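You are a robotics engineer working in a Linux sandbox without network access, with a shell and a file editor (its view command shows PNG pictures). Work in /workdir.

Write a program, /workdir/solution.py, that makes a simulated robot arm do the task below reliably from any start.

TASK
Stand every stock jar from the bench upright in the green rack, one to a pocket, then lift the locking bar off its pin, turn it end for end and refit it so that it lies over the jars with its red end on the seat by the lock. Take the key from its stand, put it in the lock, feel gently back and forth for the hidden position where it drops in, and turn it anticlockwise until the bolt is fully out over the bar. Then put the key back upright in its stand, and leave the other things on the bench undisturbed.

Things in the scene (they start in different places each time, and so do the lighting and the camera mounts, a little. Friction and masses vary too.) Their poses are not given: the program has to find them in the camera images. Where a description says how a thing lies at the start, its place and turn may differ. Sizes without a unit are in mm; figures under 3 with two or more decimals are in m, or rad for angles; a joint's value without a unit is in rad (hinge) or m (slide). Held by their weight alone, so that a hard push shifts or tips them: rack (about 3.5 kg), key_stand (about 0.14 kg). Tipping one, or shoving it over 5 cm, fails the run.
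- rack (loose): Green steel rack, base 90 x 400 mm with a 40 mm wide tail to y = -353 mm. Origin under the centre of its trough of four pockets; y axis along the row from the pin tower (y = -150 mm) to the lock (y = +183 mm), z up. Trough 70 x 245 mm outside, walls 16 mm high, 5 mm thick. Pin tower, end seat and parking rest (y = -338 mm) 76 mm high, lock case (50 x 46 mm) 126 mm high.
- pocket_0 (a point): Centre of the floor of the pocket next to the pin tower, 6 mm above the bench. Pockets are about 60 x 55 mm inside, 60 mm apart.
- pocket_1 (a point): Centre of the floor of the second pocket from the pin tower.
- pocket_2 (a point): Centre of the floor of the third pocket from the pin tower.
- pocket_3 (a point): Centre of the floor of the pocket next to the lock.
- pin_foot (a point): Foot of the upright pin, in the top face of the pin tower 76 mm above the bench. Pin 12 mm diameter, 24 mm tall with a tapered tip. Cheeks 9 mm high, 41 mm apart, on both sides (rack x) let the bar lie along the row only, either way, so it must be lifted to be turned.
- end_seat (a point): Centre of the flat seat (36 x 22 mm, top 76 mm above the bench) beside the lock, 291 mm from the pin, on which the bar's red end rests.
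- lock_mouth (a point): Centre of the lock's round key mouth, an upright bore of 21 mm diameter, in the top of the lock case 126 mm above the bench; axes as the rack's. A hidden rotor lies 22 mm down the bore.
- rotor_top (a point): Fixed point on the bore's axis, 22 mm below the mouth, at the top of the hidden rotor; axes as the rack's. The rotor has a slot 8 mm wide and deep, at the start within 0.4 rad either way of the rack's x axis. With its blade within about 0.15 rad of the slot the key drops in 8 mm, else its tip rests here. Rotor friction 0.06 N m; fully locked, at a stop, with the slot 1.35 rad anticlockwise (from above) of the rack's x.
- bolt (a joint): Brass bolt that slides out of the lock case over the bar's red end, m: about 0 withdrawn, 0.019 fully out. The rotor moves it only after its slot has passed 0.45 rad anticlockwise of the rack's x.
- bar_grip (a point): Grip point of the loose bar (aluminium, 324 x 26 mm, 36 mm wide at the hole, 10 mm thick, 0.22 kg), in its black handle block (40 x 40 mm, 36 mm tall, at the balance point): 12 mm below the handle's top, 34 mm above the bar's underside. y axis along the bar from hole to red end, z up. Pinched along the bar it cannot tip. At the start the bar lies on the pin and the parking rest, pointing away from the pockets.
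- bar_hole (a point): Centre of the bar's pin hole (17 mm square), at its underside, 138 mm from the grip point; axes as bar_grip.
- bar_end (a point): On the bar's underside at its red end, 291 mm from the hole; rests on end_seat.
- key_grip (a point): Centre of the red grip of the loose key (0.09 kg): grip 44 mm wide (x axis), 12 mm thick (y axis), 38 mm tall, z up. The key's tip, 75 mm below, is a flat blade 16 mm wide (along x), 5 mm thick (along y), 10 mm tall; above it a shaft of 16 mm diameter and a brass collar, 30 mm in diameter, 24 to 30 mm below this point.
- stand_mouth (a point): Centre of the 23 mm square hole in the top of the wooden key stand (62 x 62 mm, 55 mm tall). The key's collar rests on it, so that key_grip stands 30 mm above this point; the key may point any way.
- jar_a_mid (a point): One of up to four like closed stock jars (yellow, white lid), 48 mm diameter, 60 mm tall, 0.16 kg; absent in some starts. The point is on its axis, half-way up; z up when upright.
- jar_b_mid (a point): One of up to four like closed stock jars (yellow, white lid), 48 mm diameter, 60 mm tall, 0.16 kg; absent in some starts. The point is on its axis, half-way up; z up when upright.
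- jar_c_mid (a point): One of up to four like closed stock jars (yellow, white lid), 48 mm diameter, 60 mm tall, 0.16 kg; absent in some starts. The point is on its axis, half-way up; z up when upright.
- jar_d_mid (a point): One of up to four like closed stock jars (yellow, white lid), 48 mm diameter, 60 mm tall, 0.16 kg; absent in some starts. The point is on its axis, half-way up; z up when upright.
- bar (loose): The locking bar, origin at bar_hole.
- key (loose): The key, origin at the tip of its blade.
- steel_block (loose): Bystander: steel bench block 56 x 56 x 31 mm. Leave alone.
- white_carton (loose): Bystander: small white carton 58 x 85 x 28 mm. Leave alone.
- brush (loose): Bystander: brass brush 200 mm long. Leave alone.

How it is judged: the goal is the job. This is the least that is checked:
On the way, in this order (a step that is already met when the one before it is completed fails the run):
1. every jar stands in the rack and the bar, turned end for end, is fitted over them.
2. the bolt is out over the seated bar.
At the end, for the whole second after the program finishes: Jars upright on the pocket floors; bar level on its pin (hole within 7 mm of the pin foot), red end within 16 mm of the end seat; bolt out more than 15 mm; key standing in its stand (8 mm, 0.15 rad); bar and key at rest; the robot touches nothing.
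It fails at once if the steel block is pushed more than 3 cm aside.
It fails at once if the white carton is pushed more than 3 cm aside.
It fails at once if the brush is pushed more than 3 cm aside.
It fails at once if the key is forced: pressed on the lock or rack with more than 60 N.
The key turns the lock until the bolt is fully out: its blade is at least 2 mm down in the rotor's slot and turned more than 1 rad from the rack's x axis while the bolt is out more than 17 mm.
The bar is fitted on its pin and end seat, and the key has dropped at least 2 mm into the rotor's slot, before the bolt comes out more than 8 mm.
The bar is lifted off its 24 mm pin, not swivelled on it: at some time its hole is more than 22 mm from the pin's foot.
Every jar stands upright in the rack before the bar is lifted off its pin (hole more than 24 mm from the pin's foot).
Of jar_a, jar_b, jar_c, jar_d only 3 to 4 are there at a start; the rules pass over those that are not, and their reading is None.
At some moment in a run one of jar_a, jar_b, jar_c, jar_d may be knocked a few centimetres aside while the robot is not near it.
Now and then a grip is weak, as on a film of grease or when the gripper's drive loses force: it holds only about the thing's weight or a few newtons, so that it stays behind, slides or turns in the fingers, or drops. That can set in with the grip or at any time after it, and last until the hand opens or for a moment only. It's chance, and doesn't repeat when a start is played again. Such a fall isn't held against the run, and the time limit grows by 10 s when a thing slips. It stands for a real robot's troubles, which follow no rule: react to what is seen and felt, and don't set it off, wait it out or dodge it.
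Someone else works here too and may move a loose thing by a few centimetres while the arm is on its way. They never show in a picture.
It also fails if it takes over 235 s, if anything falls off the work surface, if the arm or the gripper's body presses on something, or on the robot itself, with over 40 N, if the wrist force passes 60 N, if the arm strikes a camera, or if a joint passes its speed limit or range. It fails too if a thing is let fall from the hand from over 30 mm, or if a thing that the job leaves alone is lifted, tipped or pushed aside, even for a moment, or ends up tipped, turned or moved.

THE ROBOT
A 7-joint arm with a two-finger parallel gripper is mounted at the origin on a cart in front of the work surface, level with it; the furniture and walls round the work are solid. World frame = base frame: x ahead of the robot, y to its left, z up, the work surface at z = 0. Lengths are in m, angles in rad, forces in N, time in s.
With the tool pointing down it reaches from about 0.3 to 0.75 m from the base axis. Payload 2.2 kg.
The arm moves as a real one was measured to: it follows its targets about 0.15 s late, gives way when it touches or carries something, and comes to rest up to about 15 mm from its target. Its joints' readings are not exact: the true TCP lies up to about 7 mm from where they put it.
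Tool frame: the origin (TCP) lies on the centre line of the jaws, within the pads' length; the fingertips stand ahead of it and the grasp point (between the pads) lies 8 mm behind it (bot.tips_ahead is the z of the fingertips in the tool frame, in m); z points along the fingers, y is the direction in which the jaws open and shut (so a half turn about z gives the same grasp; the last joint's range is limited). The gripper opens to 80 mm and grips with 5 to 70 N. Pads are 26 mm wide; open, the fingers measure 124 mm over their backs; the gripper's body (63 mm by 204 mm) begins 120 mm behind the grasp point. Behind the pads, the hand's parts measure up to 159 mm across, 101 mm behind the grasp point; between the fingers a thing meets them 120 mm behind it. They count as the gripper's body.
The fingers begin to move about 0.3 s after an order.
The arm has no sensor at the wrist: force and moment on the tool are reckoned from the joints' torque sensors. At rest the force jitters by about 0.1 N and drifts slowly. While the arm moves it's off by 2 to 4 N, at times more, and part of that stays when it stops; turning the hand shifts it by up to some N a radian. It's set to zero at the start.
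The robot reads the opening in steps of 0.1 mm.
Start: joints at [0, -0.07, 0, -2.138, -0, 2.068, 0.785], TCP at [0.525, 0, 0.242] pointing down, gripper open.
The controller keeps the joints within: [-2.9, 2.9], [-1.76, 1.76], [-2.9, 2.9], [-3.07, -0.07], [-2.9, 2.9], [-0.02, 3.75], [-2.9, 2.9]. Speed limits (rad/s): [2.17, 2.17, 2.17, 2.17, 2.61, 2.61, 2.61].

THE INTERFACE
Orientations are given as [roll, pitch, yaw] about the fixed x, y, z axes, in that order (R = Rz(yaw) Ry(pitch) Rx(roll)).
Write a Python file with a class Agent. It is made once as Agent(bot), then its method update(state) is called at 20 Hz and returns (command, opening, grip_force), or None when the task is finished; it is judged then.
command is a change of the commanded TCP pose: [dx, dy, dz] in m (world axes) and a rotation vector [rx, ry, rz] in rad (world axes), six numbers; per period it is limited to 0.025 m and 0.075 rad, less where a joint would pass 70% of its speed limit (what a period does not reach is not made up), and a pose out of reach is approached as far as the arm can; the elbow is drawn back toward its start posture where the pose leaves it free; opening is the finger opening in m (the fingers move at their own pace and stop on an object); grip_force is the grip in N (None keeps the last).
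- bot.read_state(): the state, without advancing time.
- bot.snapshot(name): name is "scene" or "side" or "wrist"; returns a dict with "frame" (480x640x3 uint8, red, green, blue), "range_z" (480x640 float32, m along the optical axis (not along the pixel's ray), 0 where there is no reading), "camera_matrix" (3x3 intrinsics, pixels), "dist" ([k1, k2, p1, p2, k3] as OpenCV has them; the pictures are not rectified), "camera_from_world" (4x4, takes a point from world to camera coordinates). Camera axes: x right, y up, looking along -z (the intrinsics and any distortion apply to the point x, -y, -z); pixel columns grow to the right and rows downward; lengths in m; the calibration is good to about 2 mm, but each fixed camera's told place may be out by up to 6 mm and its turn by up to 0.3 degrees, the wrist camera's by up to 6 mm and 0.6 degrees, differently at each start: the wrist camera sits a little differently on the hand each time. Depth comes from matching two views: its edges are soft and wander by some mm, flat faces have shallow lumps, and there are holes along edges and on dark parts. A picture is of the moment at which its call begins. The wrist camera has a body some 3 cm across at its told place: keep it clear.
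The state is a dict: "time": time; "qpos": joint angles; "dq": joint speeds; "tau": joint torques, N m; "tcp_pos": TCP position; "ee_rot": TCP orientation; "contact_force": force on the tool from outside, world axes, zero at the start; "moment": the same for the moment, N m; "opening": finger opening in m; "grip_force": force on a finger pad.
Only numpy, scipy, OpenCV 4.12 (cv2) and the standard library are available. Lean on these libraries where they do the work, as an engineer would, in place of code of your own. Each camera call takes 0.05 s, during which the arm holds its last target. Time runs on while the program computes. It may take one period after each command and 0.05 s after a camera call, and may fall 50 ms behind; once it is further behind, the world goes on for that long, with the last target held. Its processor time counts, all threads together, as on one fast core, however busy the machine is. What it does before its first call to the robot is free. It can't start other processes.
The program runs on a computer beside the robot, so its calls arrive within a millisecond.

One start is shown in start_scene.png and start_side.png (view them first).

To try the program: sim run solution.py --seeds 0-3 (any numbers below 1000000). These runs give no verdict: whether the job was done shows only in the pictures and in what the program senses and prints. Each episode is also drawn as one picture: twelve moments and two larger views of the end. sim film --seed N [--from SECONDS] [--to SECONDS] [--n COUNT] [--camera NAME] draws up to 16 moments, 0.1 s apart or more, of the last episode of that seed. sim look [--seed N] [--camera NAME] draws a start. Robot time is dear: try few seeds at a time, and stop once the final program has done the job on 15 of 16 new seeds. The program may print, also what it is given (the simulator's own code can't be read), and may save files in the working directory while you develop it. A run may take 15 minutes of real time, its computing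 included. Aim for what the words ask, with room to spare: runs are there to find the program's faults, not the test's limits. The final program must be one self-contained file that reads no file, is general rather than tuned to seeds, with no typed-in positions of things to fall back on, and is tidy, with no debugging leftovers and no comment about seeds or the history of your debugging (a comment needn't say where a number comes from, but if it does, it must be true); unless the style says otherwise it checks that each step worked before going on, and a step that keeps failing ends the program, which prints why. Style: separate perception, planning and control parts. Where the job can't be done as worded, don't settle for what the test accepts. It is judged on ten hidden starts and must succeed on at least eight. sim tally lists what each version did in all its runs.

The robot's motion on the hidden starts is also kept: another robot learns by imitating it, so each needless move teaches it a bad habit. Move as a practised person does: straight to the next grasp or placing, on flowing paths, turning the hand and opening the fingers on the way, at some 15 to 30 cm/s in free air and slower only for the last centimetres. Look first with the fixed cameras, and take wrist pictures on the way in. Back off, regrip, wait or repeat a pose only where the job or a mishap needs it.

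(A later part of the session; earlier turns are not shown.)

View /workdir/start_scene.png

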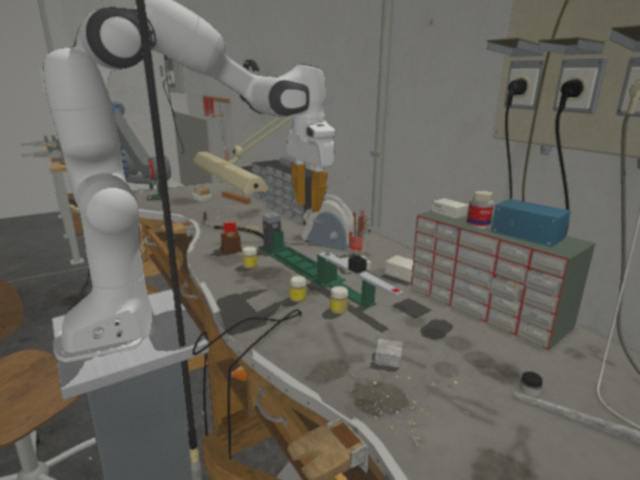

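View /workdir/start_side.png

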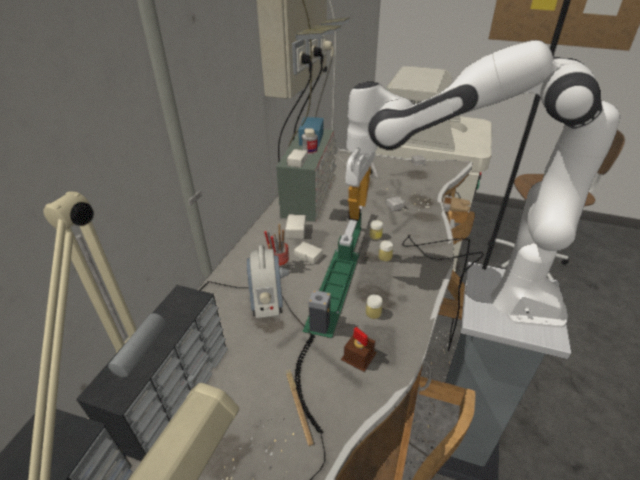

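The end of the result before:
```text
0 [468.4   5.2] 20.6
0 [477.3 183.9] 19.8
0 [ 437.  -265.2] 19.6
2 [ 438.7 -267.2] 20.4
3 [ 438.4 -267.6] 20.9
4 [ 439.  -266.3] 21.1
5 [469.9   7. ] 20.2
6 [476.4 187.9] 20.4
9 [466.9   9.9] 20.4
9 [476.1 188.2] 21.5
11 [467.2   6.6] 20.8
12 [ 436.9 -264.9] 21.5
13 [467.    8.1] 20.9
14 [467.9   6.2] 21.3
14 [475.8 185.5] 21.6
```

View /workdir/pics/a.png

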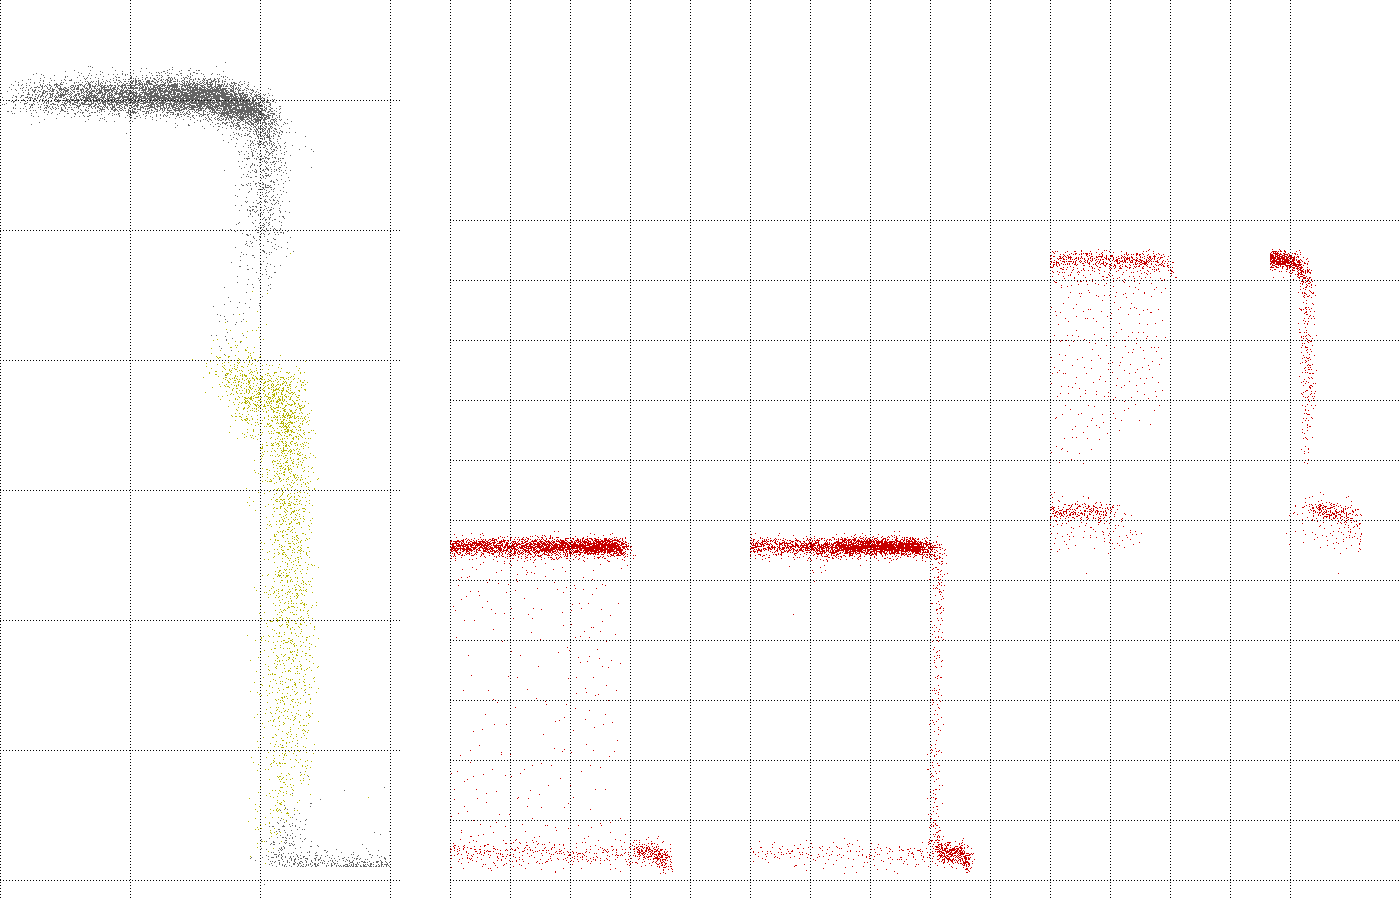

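```bash
cd /workdir; sed -i 's/def cylinder(radius, z, colour, outline=None, at=(0, 0)):/def cylinder(radius, z, colour, outline=None, bevel=0.0, at=(0, 0)):/; s/return box(\*extents, z, colour, outline)._replace/return box(*extents, z, colour, outline, bevel)._replace/; s/box(35, 35, (-55, -49)/box(37, 37, (-55, -50)/' parts/1_shapes.py
cat > dev/t3.py <<'E'
from pt import *
import itertools
log,shots=pickle.load(open('data/explore.pkl','rb'))
b=Bot(); cal=Calibration(); cam=Cameras(b,cal); V=[]
for s in shots[:15]: b.load(s); cam.wrist()
for s in shots[:15]: b.load(s); V.append(cam.wrist())
R=[]
for rb,bb,rl,bl in itertools.product((23,23.5,24),(2,4,6),(21.5,22,22.5),(2,3.5)):
    S=Shape(cylinder(rb,(-30,10),YELLOW,COLOUR_EDGE,bb),cylinder(rl,(13,30),GREY,DEPTH_EDGE,bl)); e=[];sp=[]
    for j in ((.466,.007),(.474,.187),(.436,-.267)):
        P=[]
        for v in V:
            if len(v.near(j,.035,GREY,.0585))>150:
                f=fit_shape(v,S,upright([*j,.03]),STANDING*[1,1,1,1,1,.001]); P.append(f.pose[:3,3]); sp.append(f.spread[0])
        e+=list(P-np.mean(P,0))
    R.append((np.sqrt((np.array(e)**2).sum(1).mean())*1000,np.mean(sp)*1000,rb,bb,rl,bl))
for r in sorted(R)[:10]: print(np.array(r))
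_,_,rb,bb,rl,bl=sorted(R,key=lambda r:r[0]+5*r[1])[0];print(rb,bb,rl,bl);S=Shape(cylinder(rb,(-30,10),YELLOW,COLOUR_EDGE,bb),cylinder(rl,(13,30),GREY,DEPTH_EDGE,bl)); ims=[]
for i in (0,5,9,11,13,14):
    v=V[i]; f=fit_shape(v,S,upright([.466,.007,.03]),STANDING*[1,1,1,1,1,.001]); u=(v.lens.pixels(apply(inverse(v.pose),f.pose[:3,3]))*4).astype(int)
    ims.append(np.pad(overlay(v,[(S,f.pose)],big(v,4)),((250,250),(250,250),(0,0)))[u[1]:u[1]+500,u[0]:u[0]+500])
tile(ims,'pics/a.png')
E
OMP_NUM_THREADS=1 python3 dev/t3.py
```

View /workdir/pics/a.png

```text
[ 0.57  0.28 24.    4.   22.    3.5 ]
[ 0.57  0.28 24.    4.   22.5   3.5 ]
[ 0.58  0.28 24.    2.   22.    3.5 ]
[ 0.6   0.29 23.5   2.   22.5   3.5 ]
[ 0.6   0.28 24.    4.   21.5   3.5 ]
[ 0.6   0.28 24.    6.   22.5   3.5 ]
[ 0.6   0.28 24.    4.   21.5   2.  ]
[ 0.61  0.27 24.    6.   22.    3.5 ]
[ 0.61  0.28 23.5   2.   22.    3.5 ]
[ 0.61  0.29 24.    2.   21.5   3.5 ]
24 4 22 3.5
```

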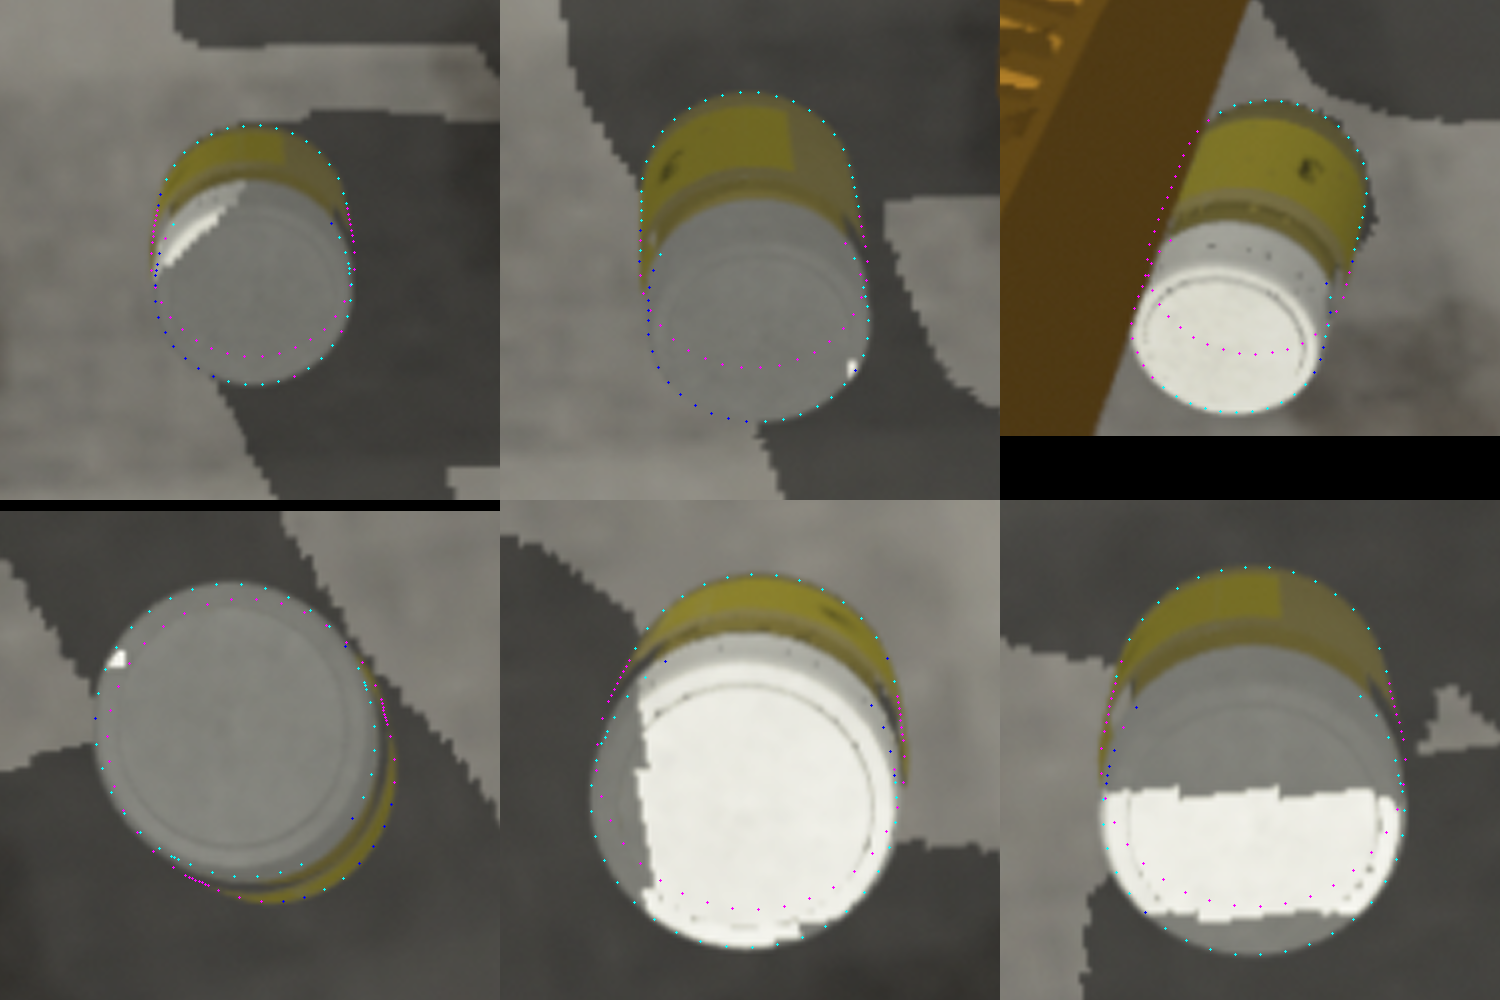

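```bash
cd /workdir; python3 - <<'E'
s=open('parts/1_shapes.py').read()
s=s.replace('''    cylinder(24, (-30, 14), YELLOW, COLOUR_EDGE),
    cylinder(24, (14, 30), GREY, DEPTH_EDGE))''','''    cylinder(24, (-30, 10), YELLOW, COLOUR_EDGE, 4),
    cylinder(22, (13, 30), GREY, DEPTH_EDGE, 3.5))''')
s=s.replace('''        self.skin = np.vstack([self.skin_points(part) for part in parts])
''','''        self.skin = np.vstack([self.skin_points(part) for part in parts])
        self.sparse_skin = thinned(self.skin, 300)
''')
s=s.replace('''class Shape:''','''def thinned(items, count):
    """At most count of the items, spread evenly and without a regular stride."""
    if len(items) <= count:
        return items
    return items[(np.arange(count) * 0.6180339887 % 1 * len(items)).astype(int)]


class Shape:''')
open('parts/1_shapes.py','w').write(s)
s=open('parts/2a_view.py').read()
s=s.replace('''    chosen = chosen[wanted & ~on_bench]
    if len(chosen) > count:
        chosen = chosen[(np.arange(count) * 0.6180339887 % 1 * len(chosen)).astype(int)]
''','''    chosen = thinned(chosen[wanted & ~on_bench], count)
''')
s=s.replace('''Fit = namedtuple("Fit", "pose support stray spread")
''','''class Fit(namedtuple("Fit", "pose support stray hollow spread")):
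    """A fitted pose.

    support: share of the points about it that lie on it; stray: share of those in its own vivid
    colours that do not; hollow: share of it that the camera sees through; spread: standard errors.
    """

    @property
    def good(self):
        return self.stray < 0.12 and self.hollow < 0.1 and self.support > 0.25

''')
s=s.replace('''    return Fit(pose, np.mean(distance < 0.002 + noise), stray, np.sqrt(np.diag(np.linalg.inv(information))))
''','''    return Fit(pose, np.mean(distance < 0.002 + noise), stray, view.seen_through(apply(pose, shape.sparse_skin)),
               np.sqrt(np.diag(np.linalg.inv(information))))
''')
s=s.replace('''    def edge_offsets(''','''    def seen_through(self, points):
        """The share of these points, among those not hidden, behind which the camera sees."""
        points = apply(inverse(self.pose), points)
        nearby = np.array([(0, 0), (3, 0), (-3, 0), (0, 3), (0, -3)], np.float32)
        depth = sample(self.depth, self.lens.pixels(points)[:, None] + nearby).min(1)
        behind = np.where(depth > 0, depth + points[:, 2], -1.0) / (0.003 - 0.008 * points[:, 2])
        return np.sum(behind > 1) / (np.sum(behind > -1) + 10)

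    def edge_offsets(''')
open('parts/2a_view.py','w').write(s)
E
cat > parts/2b_find.py <<'E'
# ---- finding the things -----------------------------------------------------

def clusters(points, radius, least):
    """Centres of the dense horizontal clusters of points, the densest first."""
    centres = []
    while len(points) >= least:
        probes = thinned(points, 150)
        close = np.linalg.norm(probes[:, None, :2] - points[:, :2], axis=2) < radius / 2
        centre = probes[close.sum(1).argmax()]
        for _ in range(3):
            members = np.linalg.norm(points[:, :2] - centre[:2], axis=1) < radius
            centre = points[members].mean(0)
        if members.sum() < least:
            break
        centres.append(centre.astype(float))
        points = points[np.linalg.norm(points[:, :2] - centre[:2], axis=1) > 1.6 * radius]
    return centres


def long_axis(points):
    return np.linalg.eigh(np.cov(points.T))[1][:, -1]


def best_match(shape, poses, points, colours, tolerance=0.012):
    """The one of these poses at which most of the points lie near the shape."""
    poses = np.array(poses)
    local = np.einsum("pnk,pkj->pnj", points - poses[:, None, :3, 3], poses[:, :3, :3])
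    distance = shape.distance(local.reshape(-1, 3), np.tile(colours, len(poses)))[0].reshape(len(poses), -1)
    return poses[np.maximum(1 - np.abs(distance) / tolerance, 0).sum(1).argmax()]


def track(view, shape, pose, doubt=STANDING):
    """Fit a standing thing where it is expected or, failing that, a few centimetres off."""
    fit = fit_shape(view, shape, pose, doubt)
    if fit and fit.good:
        return fit
    points, colours = points_about(view, shape, pose, np.array([0.06, 0.06, 0.005]), 4000)
    telling = thinned(np.flatnonzero((colours & GREY == 0) | (shape is not RACK)), 90)
    if len(telling) < 25:
        return None
    shifts = np.linspace(-0.054, 0.054, 10)
    poses = [make_pose(pose[:3, 3] + [x, y, 0], pose[:3, :3]) for x in shifts for y in shifts]
    fit = fit_shape(view, shape, best_match(shape, poses, points[telling], colours[telling]), doubt,
                    reaches=(0.02, 0.012, 0.012, 0.005, 0.002))
    return fit if fit and fit.good else None


def find_rack(views):
    """The rack's pose from the fixed cameras, with no first guess."""
    green = np.vstack([view.points[(view.colours == GREEN) & (view.points[:, 2] < 0.09)] for view in views])
    if len(green) < 200:
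        return None
    green = green[np.linalg.norm(green - np.median(green, 0), axis=1) < 0.42]
    near_axis = green
    for _ in range(3):
        centre, axis = near_axis.mean(0) * [1, 1, 0], np.r_[long_axis(near_axis[:, :2]), 0]
        near_axis = green[np.abs(np.cross(green - centre, axis)[:, 2]) < 0.06]
    yaw = np.arctan2(axis[1], axis[0])
    poses = [upright(centre + axis * along, yaw + side)
             for along in np.arange(-0.15, 0.15, 0.01) for side in (-np.pi / 2, np.pi / 2)]
    points = thinned(near_axis, 200)
    pose = best_match(RACK, poses, points, np.full(len(points), GREEN, np.uint8))
    fits = [fit_shape(view, RACK, pose, STANDING, reaches=(0.02, 0.012, 0.008, 0.004)) for view in views]
    fits = [fit for fit in fits if fit and fit.good]
    return min(fits, key=lambda fit: fit.spread[1]).pose if fits else None


def find_jars(views):
    """Rough places of the jars: each yellow point votes for a centre behind it."""
    votes = []
    for view in views:
        points = view.points[view.colours == YELLOW]
        points = points[(points[:, 2] < 0.13) & (np.hypot(points[:, 0], points[:, 1]) < 0.8)]
        votes.append(points + 0.014 * unit((points - view.pose[:3, 3]) * [1, 1, 0]))
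    return clusters(np.vstack(votes), 0.028, 25)


def find_stand(view):
    """The key stand's pose from a fixed camera: the wooden block that the shape fits best."""
    wood = view.points[(view.colours == WOOD) & (view.points[:, 2] > 0.02) & (view.points[:, 2] < 0.07)]
    away = unit(-view.pose[:3, 2] * [1, 1, 0])
    fits = [fit_shape(view, STAND, upright([*(centre + 0.012 * away)[:2], STAND_HEIGHT], yaw), STANDING * [1, 1, 1, 1, 1, 3],
                      reaches=(0.02, 0.012, 0.008, 0.004))
            for centre in clusters(wood[np.hypot(wood[:, 0], wood[:, 1]) < 0.85], 0.05, 40)[:3]
            for yaw in (0.0, 0.5, 1.0)]
    fits = [fit for fit in fits if fit and fit.good]
    return max(fits, key=lambda fit: fit.support / fit.spread[5]).pose if fits else None


def find_upright_key(view, place):
    """Fit the key with its grip near this place, whichever way it points."""
    red = view.near(place, 0.04, RED, above=place[2] - 0.025)
    red = red[red[:, 2] < place[2] + 0.035]
    if len(red) < 25:
        return None
    axis = long_axis(red[:, :2])
    guess = upright([*red.mean(0)[:2], place[2]], np.arctan2(axis[1], axis[0]))
    fit = fit_shape(view, KEY, guess, np.array([0.02, 0.02, 0.005, 0.01, 0.01, 0.3]))
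    return fit if fit and fit.good else None


class HeightMap:
    """Height of whatever stands on each cell of the bench."""

    CELL, CORNER, SIZE = 0.004, np.array([0.0, -0.9]), (275, 450)

    def __init__(self, heights=None):
        self.heights = np.zeros(self.SIZE, np.float32) if heights is None else heights

    def cells(self, points):
        cells = ((points[..., :2] - self.CORNER) / self.CELL).astype(int)
        return np.clip(cells[..., 0], 0, self.SIZE[0] - 1), np.clip(cells[..., 1], 0, self.SIZE[1] - 1)

    def at(self, points):
        return self.heights[self.cells(points)]

    def with_points(self, points, margin):
        """A copy with these points added, widened by a margin."""
        added = np.zeros(self.SIZE, np.float32)
        np.maximum.at(added, self.cells(points), points[:, 2].astype(np.float32))
        width = 2 * round(margin / self.CELL) + 1
        added = cv2.dilate(added, cv2.getStructuringElement(cv2.MORPH_ELLIPSE, (width, width)))
        return HeightMap(np.maximum(self.heights, added))


class Scene:
    """What is known of the bench: a pose for each thing, and a height map of all else."""

    def __init__(self, views, arm_joints):
        self.rack = find_rack(views)
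        if self.rack is None:
            raise GiveUp("the fixed cameras do not show the rack")
        self.bar = self.rack @ BAR_PARKED
        self.racked = {}            # pocket number: pose of the jar in it
        self.count_jars(views)
        self.jar_count = len(self.loose)
        stands = [pose for pose in map(find_stand, views) if pose is not None]
        if not stands:
            raise GiveUp("the fixed cameras do not show the key stand")
        self.stand = stands[0]
        self.key = displaced(self.stand, rise(KEY_OVER_STAND))
        fits = [fit for fit in (find_upright_key(view, self.key[:3, 3]) for view in views) if fit]
        if fits:
            self.key = upright(self.key[:3, 3], yaw_of(fits[0].pose))
        self.clutter = self.map_clutter(views, arm_joints)

    def things(self):
        return ([(RACK, self.rack), (BAR, self.bar), (STAND, self.stand), (KEY, self.key)]
                + [(JAR, pose) for pose in (*self.loose, *self.racked.values())])

    def pocket(self, number):
        return apply(self.rack, POCKETS[number])

    def count_jars(self, views):
        """Renew the list of the jars that are not known to stand in a pocket."""
        self.loose = [upright([*place[:2], JAR_HALF]) for place in find_jars(views)
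                      if all(norm((place - self.pocket(n))[:2]) > 0.03 for n in self.racked)]

    def move_rack(self, pose):
        """Take a new pose for the rack; what lies on it goes with it."""
        change = pose @ inverse(self.rack)
        self.racked = {number: change @ jar for number, jar in self.racked.items()}
        if self.bar is not None and self.bar[2, 3] > PIN_FOOT[2]:
            self.bar = change @ self.bar
        self.rack = pose

    def map_clutter(self, views, arm_joints):
        known = HeightMap().with_points(self.skins(), 0.032)
        hand, _, origins = kinematics(arm_joints)
        limbs = np.vstack([np.linspace(a, b, 6) for a, b in zip(origins, [*origins[1:], hand[:3, 3]])])
        points = np.vstack([view.points[view.points[:, 2] > 0.015] for view in views])
        points = points[(known.at(points) == 0)]
        high = np.flatnonzero((points[:, 2] > hand[2, 3] - 0.04) & (np.abs(points[:, 1] - hand[1, 3]) < 0.2))
        on_arm = np.linalg.norm(points[high, None] - limbs, axis=2).min(1) < 0.13
        return HeightMap().with_points(np.delete(points, high[on_arm], 0), 0.016)

    def skins(self, without=None):
        return np.vstack([apply(pose, shape.skin) for shape, pose in self.things()
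                          if pose is not None and pose is not without])

    def obstacles(self, without=None):
        return self.clutter.with_points(self.skins(without), 0.008)


E
cat > dev/t4.py <<'E'
from pt import *
exec(open('parts/3a_path.py').read())
ims=[];hm=[]
for k in range(8):
    D=pickle.load(open(f'data/start_{k}.pkl','rb')); b=Bot(); b.state=D['state']; b.d=D; cal=Calibration(); cam=Cameras(b,cal)
    t=time.time(); V=[cam.fixed(n) for n in ('side','scene')]; t1=time.time(); S=Scene(V,b.state['qpos']); t2=time.time(); w=cam.wrist(); t3=time.time()
    V=[cam.fixed(n) for n in ('side','scene')]; S.count_jars(V); t4=time.time(); S.obstacles()
    print(k,np.diff([t,t1,t2,t3,t4,time.time()])*1000,'jars',len(S.loose),'stand',S.stand[:3,3]*1000,'key yaw',yaw_of(S.key),'rack',S.rack[:2,3]*1000,yaw_of(S.rack))
    for v in V: show('fixed rack',fit_shape(v,RACK,S.rack,STANDING)); print('     ',fit_shape(v,RACK,S.rack,STANDING).hollow, None if find_stand(v) is None else find_stand(v)[:2,3]*1000)
    f=track(w,RACK,S.rack); show('rack',f); print('     ',f.hollow)
    for sh in ((.03,0),(0,.03),(-.02,-.04)):
        g=track(w,RACK,displaced(f.pose,np.r_[sh,0,0,0,.06])); print('      shifted',None if g is None else (twist_between(f.pose,g.pose)*1000,g.stray,g.hollow))
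    for j in S.loose:
        f=track(w,JAR,j); print('   jar',j[:2,3]*1000,None if f is None else ((f.pose[:3,3]-j[:3,3])*1000,np.array(f[1:4])))
    ims.append(overlay(V[0],S.things(),big(V[0],2))[300:820,340:980]); hm.append(cv2.resize(cm(S.obstacles().heights[::-1,::-1],0,.3),(640,391),interpolation=0))
tile(ims,'pics/a.png'); tile(hm,'pics/b.png')
E
OMP_NUM_THREADS=1 python3 dev/t4.py
```

View /workdir/pics/b.png

```text
Traceback (most recent call last):
  File "/workdir/dev/t4.py", line 6, in <module>
    t=time.time(); V=[cam.fixed(n) for n in ('side','scene')]; t1=time.time(); S=Scene(V,b.state['qpos']); t2=time.time(); w=cam.wrist(); t3=time.time()
                                                                                 ~~~~~^^^^^^^^^^^^^^^^^^^
  File "<string>", line 141, in __init__
NameError: name 'rise' is not defined
```

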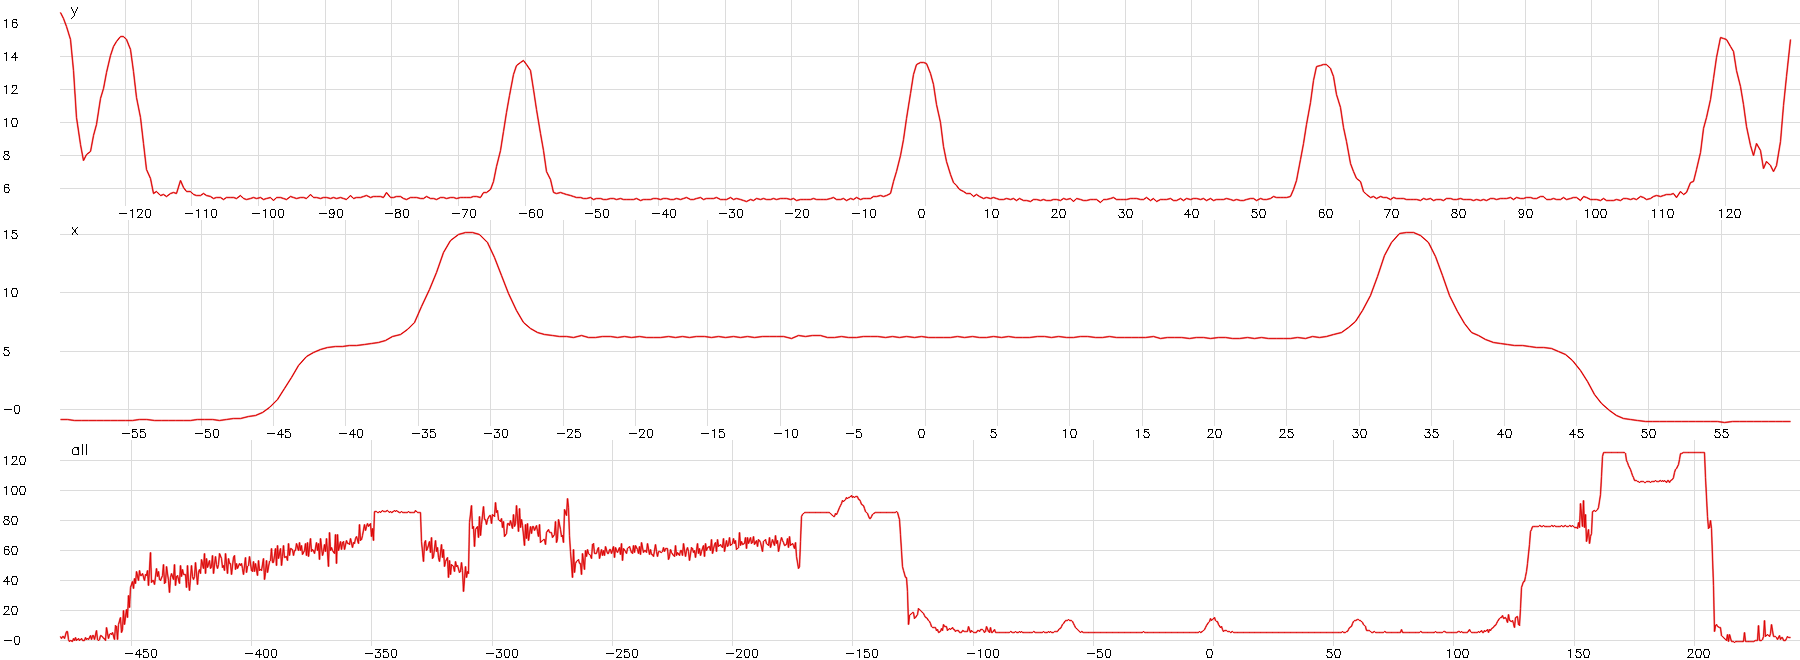

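```bash
cd /workdir; python3 - <<'E'
r='''def rise(height):
    return np.array([0.0, 0.0, height, 0.0, 0.0, 0.0])


'''
s=open('parts/3a_path.py').read(); open('parts/3a_path.py','w').write(s.replace(r,''))
s=open('parts/0_head.py').read(); open('parts/0_head.py','w').write(s.replace('def twist_between',r+'def twist_between'))
E
OMP_NUM_THREADS=1 python3 dev/t4.py
```

View /workdir/pics/b.png

```text
0 [ 81.75 139.52  17.93  29.19   1.58] jars 3 stand [611.94 363.67  55.03] key yaw -2.45355099109996 rack [584.87  79.45] -0.0441098998104612
   fixed rack [585.13  79.34   0.32] yaw -44.3 lean 0.1 sup 0.88 stray 0.006 [0.54 1.17 0.58 0.99 1.   3.15]
      0.0 [611.9  363.66]
   fixed rack [588.89  79.78   0.08] yaw -43.0 lean 0.1 sup 0.75 stray 0.003 [1.14 1.44 0.59 0.99 1.   5.56]
      0.0 [615.01 369.95]
   rack [588.52  74.75   0.41] yaw -51.5 lean 0.1 sup 0.82 stray 0.003 [0.09 0.34 0.23 0.91 0.99 0.66]
      0.021052631578947368
      shifted (array([ 0.  ,  0.01,  0.03, -0.08,  0.03, -0.02]), np.float64(0.0027247956403269754), np.float64(0.021052631578947368))
      shifted (array([ 0.  ,  0.01, -0.02, -0.07,  0.01, -0.  ]), np.float64(0.0), np.float64(0.02127659574468085))
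      shifted (array([ 0.01,  0.01,  0.03, -0.08,  0.03, -0.03]), np.float64(0.0027247956403269754), np.float64(0.021052631578947368))
   jar [ 435.65 -268.11] (array([ 0.08, -0.03,  0.25]), array([0.99, 0.  , 0.05]))
   jar [465.82   7.55] (array([ 1.04, -2.76,  0.26]), array([0.99, 0.  , 0.09]))
   jar [473.17 190.56] (array([ 2.09, -4.82,  0.42]), array([0.99, 0.  , 0.08]))
1 [ 85.7  190.87  19.13  28.55   1.26] jars 3 stand [373.38 418.02  54.89] key yaw 2.6475496018328415 rack [603.93 135.52] 0.13299007880895342
   fixed rack [604.06 135.39  -0.12] yaw 132.8 lean 0.1 sup 0.78 stray 0.025 [0.46 1.19 0.59 0.99 1.   2.84]
      0.0 [373.38 418.02]
   fixed rack [605.74 137.34  -0.13] yaw 125.8 lean 0.1 sup 0.80 stray 0.009 [1.38 1.33 0.59 0.99 1.   7.28]
      0.0 [375.54 417.43]
   rack [607.48 135.09   0.3 ] yaw 134.5 lean 0.0 sup 0.72 stray 0.000 [0.12 0.37 0.25 0.94 0.99 1.1 ]
      0.010752688172043012
      shifted (array([ 0.  ,  0.05,  0.06,  0.03, -0.01,  0.07]), np.float64(0.0), np.float64(0.010752688172043012))
      shifted (array([-0.01,  0.02,  0.1 ,  0.04,  0.  , -0.01]), np.float64(0.0), np.float64(0.010752688172043012))
      shifted (array([ 0.01,  0.01,  0.08, -0.02,  0.01,  0.12]), np.float64(0.0), np.float64(0.010752688172043012))
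   jar [526.59 -26.86] (array([ 0.75, -0.23,  0.31]), array([1.  , 0.  , 0.05]))
   jar [ 544.19 -192.62] (array([0.38, 1.83, 0.17]), array([0.83, 0.  , 0.06]))
   jar [486.82 257.82] (array([3.67, 3.54, 0.24]), array([1.  , 0.  , 0.06]))
2 [ 75.03 133.67  17.57  30.49   1.34] jars 3 stand [514.66 413.08  54.93] key yaw 2.805591138225684 rack [611.77  87.05] 0.026723879286983807
   fixed rack [611.75  87.06   0.2 ] yaw 26.4 lean 0.1 sup 0.86 stray 0.010 [0.5  1.21 0.58 0.99 1.   3.2 ]
      0.0 [514.71 413.02]
   fixed rack [598.36  85.84  -0.05] yaw 23.0 lean 0.1 sup 0.78 stray 0.009 [1.26 1.34 0.58 0.98 1.   6.11]
      0.0 [505.15 412.79]
   rack [604.74  79.82   0.35] yaw 21.8 lean 0.1 sup 0.80 stray 0.000 [0.11 0.43 0.24 0.92 0.99 0.93]
      0.011363636363636364
      shifted (array([-0.01, -0.2 ,  0.03, -0.08,  0.01,  0.05]), np.float64(0.0), np.float64(0.010869565217391304))
      shifted (array([-0.01, -0.24,  0.01, -0.07, -0.  ,  0.06]), np.float64(0.0), np.float64(0.011111111111111112))
      shifted (array([-0.01, -0.07,  0.04, -0.02,  0.01,  0.06]), np.float64(0.0), np.float64(0.01098901098901099))
   jar [445.63 -94.45] (array([ 2.07, -2.72, -0.01]), array([0.91, 0.02, 0.04]))
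   jar [423.1   63.89] (array([ 1.12, -3.75,  0.25]), array([0.99, 0.  , 0.04]))
   jar [503.51 105.58] (array([ 1.42, -4.38,  0.22]), array([1.  , 0.  , 0.01]))
3 [ 81.57 229.37  32.27  46.03   2.37] jars 3 stand [511.42 422.68  54.91] key yaw 2.8421088379064767 rack [589.3  111.89] 0.07149932795254303
   fixed rack [589.63 111.97   0.31] yaw 71.8 lean 0.1 sup 0.86 stray 0.006 [0.51 1.14 0.57 0.99 1.   2.82]
      0.0 [511.42 422.68]
   fixed rack [585.87 113.84  -0.04] yaw 71.2 lean 0.1 sup 0.81 stray 0.006 [1.19 1.36 0.58 0.98 1.   6.07]
      0.0 [510.06 426.07]
   rack [591.11 109.8    0.32] yaw 61.4 lean 0.1 sup 0.76 stray 0.000 [0.1  0.38 0.23 0.92 0.99 0.8 ]
      0.011494252873563218
      shifted (array([ 0.  , -0.01,  0.03,  0.05, -0.03, -0.04]), np.float64(0.0), np.float64(0.011627906976744186))
      shifted (array([-0.  , -0.01,  0.03,  0.05, -0.03, -0.05]), np.float64(0.0), np.float64(0.011627906976744186))
      shifted (array([ 0.  , -0.01,  0.03,  0.05, -0.03, -0.02]), np.float64(0.0), np.float64(0.011627906976744186))
   jar [ 494.39 -355.48] None
   jar [ 468.84 -196.4 ] (array([1.44, 0.35, 0.13]), array([0.99, 0.  , 0.05]))
   jar [442.05 297.09] (array([ 4.31, -3.12,  0.18]), array([0.99, 0.  , 0.05]))
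4 [117.73 257.2   25.63  40.59   1.74] jars 3 stand [516.88 487.52  54.92] key yaw -2.674323445740339 rack [573.15  90.01] -0.0367452702377873
   fixed rack [573.91  89.89   0.1 ] yaw -33.4 lean 0.2 sup 0.80 stray 0.018 [0.61 1.22 0.59 0.99 1.   3.56]
      0.0 [516.88 487.52]
   fixed rack [564.    92.57   0.01] yaw -29.4 lean 0.1 sup 0.77 stray 0.003 [1.16 1.33 0.59 0.98 1.   5.61]
      0.0 [506.06 486.2 ]
   rack [574.62  90.68   0.37] yaw -38.4 lean 0.1 sup 0.79 stray 0.000 [0.1  0.37 0.24 0.91 0.99 0.69]
      0.011363636363636364
      shifted (array([ 0.01,  0.  ,  0.05, -0.04,  0.02, -0.03]), np.float64(0.0), np.float64(0.011363636363636364))
      shifted (array([ 0.01,  0.01,  0.05, -0.04,  0.02, -0.03]), np.float64(0.0), np.float64(0.011363636363636364))
      shifted (array([ 0.01,  0.  ,  0.05, -0.04,  0.02, -0.03]), np.float64(0.0), np.float64(0.011363636363636364))
   jar [ 333.24 -262.63] None
   jar [452.16 137.17] (array([8.23, 1.25, 0.2 ]), array([0.98, 0.  , 0.05]))
   jar [433.93 290.18] (array([ 9.6 , -0.17,  0.21]), array([0.99, 0.01, 0.04]))
5 [101.25 233.14  28.65  42.68   2.56] jars 3 stand [476.73 437.38  54.75] key yaw 2.970397899199736 rack [595.29 154.34] 0.018565121200145515
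   fixed rack [595.59 154.23   0.54] yaw 18.0 lean 0.2 sup 0.82 stray 0.019 [0.56 1.16 0.57 0.99 1.   3.11]
      0.0 [476.73 437.38]
   fixed rack [593.4  156.82   0.15] yaw 14.5 lean 0.1 sup 0.81 stray 0.006 [1.39 1.42 0.59 0.99 1.   7.  ]
      0.0 [476.87 441.56]
   rack [596.21 152.75   0.37] yaw 3.0 lean 0.2 sup 0.73 stray 0.003 [0.11 0.35 0.26 0.95 0.99 1.08]
      0.0
      shifted (array([ 0.01, -0.02,  0.1 , -0.02,  0.02, -0.06]), np.float64(0.0), np.float64(0.0))
      shifted (array([ 0.01, -0.07,  0.03,  0.01,  0.  , -0.01]), np.float64(0.0), np.float64(0.0))
      shifted (array([ 0.01, -0.02, -0.01,  0.03,  0.01, -0.04]), np.float64(0.002777777777777778), np.float64(0.0))
   jar [ 486.93 -232.98] (array([0.72, 0.6 , 0.21]), array([0.99, 0.01, 0.04]))
   jar [404.3  164.59] (array([80.5 , 36.22,  0.35]), array([0.98, 0.  , 0.06]))
   jar [482.24 199.22] (array([2.52, 1.63, 0.33]), array([0.99, 0.  , 0.06]))
6 [117.46 251.52  26.14  43.46   2.9 ] jars 4 stand [545.55 415.59  54.96] key yaw 2.25712596205337 rack [598.11 100.65] 0.02278853237754466
   fixed rack [598.24 100.85   0.3 ] yaw 23.6 lean 0.1 sup 0.84 stray 0.023 [0.51 1.15 0.58 0.99 1.   2.9 ]
      0.0 [545.55 415.59]
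   fixed rack [596.92  99.34   0.1 ] yaw 27.1 lean 0.1 sup 0.80 stray 0.003 [1.08 1.36 0.58 0.98 1.   5.75]
      0.0 [544.11 412.94]
   rack [599.83  94.18   0.27] yaw 20.6 lean 0.1 sup 0.79 stray 0.003 [0.11 0.37 0.23 0.92 0.99 0.88]
      0.0
      shifted (array([-0.  ,  0.04,  0.03, -0.13, -0.01, -0.02]), np.float64(0.002702702702702703), np.float64(0.0))
      shifted (array([-0.  ,  0.01,  0.07, -0.21, -0.05, -0.  ]), np.float64(0.0), np.float64(0.0))
      shifted (array([-0.  , -0.07,  0.1 , -0.14, -0.  ,  0.  ]), np.float64(0.002688172043010753), np.float64(0.0))
   jar [ 471.71 -250.28] (array([ 2.23, -4.28,  0.13]), array([0.99, 0.  , 0.03]))
   jar [433.19 111.92] None
   jar [428.66 -24.26] (array([ 1.07, -3.56,  0.25]), array([0.99, 0.  , 0.04]))
   jar [490.62 234.05] (array([ 3.36, -6.86,  0.27]), array([0.99, 0.  , 0.06]))
7 [ 95.94 176.11  23.49  47.32   1.77] jars 3 stand [441.67 429.77  55.63] key yaw -2.8462218695844825 rack [589.6   56.34] -0.013492350604922574
   fixed rack [589.35  56.48   0.27] yaw -15.4 lean 0.1 sup 0.75 stray 0.012 [0.64 1.34 0.59 0.99 1.   4.87]
      0.0 [441.67 429.77]
   fixed rack [591.51  55.92  -0.01] yaw 0.7 lean 0.1 sup 0.72 stray 0.000 [1.24 1.52 0.59 0.99 1.   7.75]
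      0.0 [444.65 433.09]
   rack [591.86  49.25   0.27] yaw -10.0 lean 0.1 sup 0.83 stray 0.006 [0.09 0.3  0.23 0.9  0.95 0.64]
      0.021739130434782608
      shifted (array([ 0.  , -0.18,  0.03, -0.08,  0.02, -0.07]), np.float64(0.0027548209366391185), np.float64(0.020833333333333332))
      shifted (array([ 0.  , -0.07,  0.01,  0.07,  0.04,  0.01]), np.float64(0.002785515320334262), np.float64(0.021505376344086023))
      shifted (array([-0.  , -0.2 ,  0.04,  0.07,  0.04, -0.07]), np.float64(0.0), np.float64(0.020833333333333332))
   jar [ 527.09 -363.05] None
   jar [485.53 -43.35] None
   jar [ 370.75 -213.54] None
```

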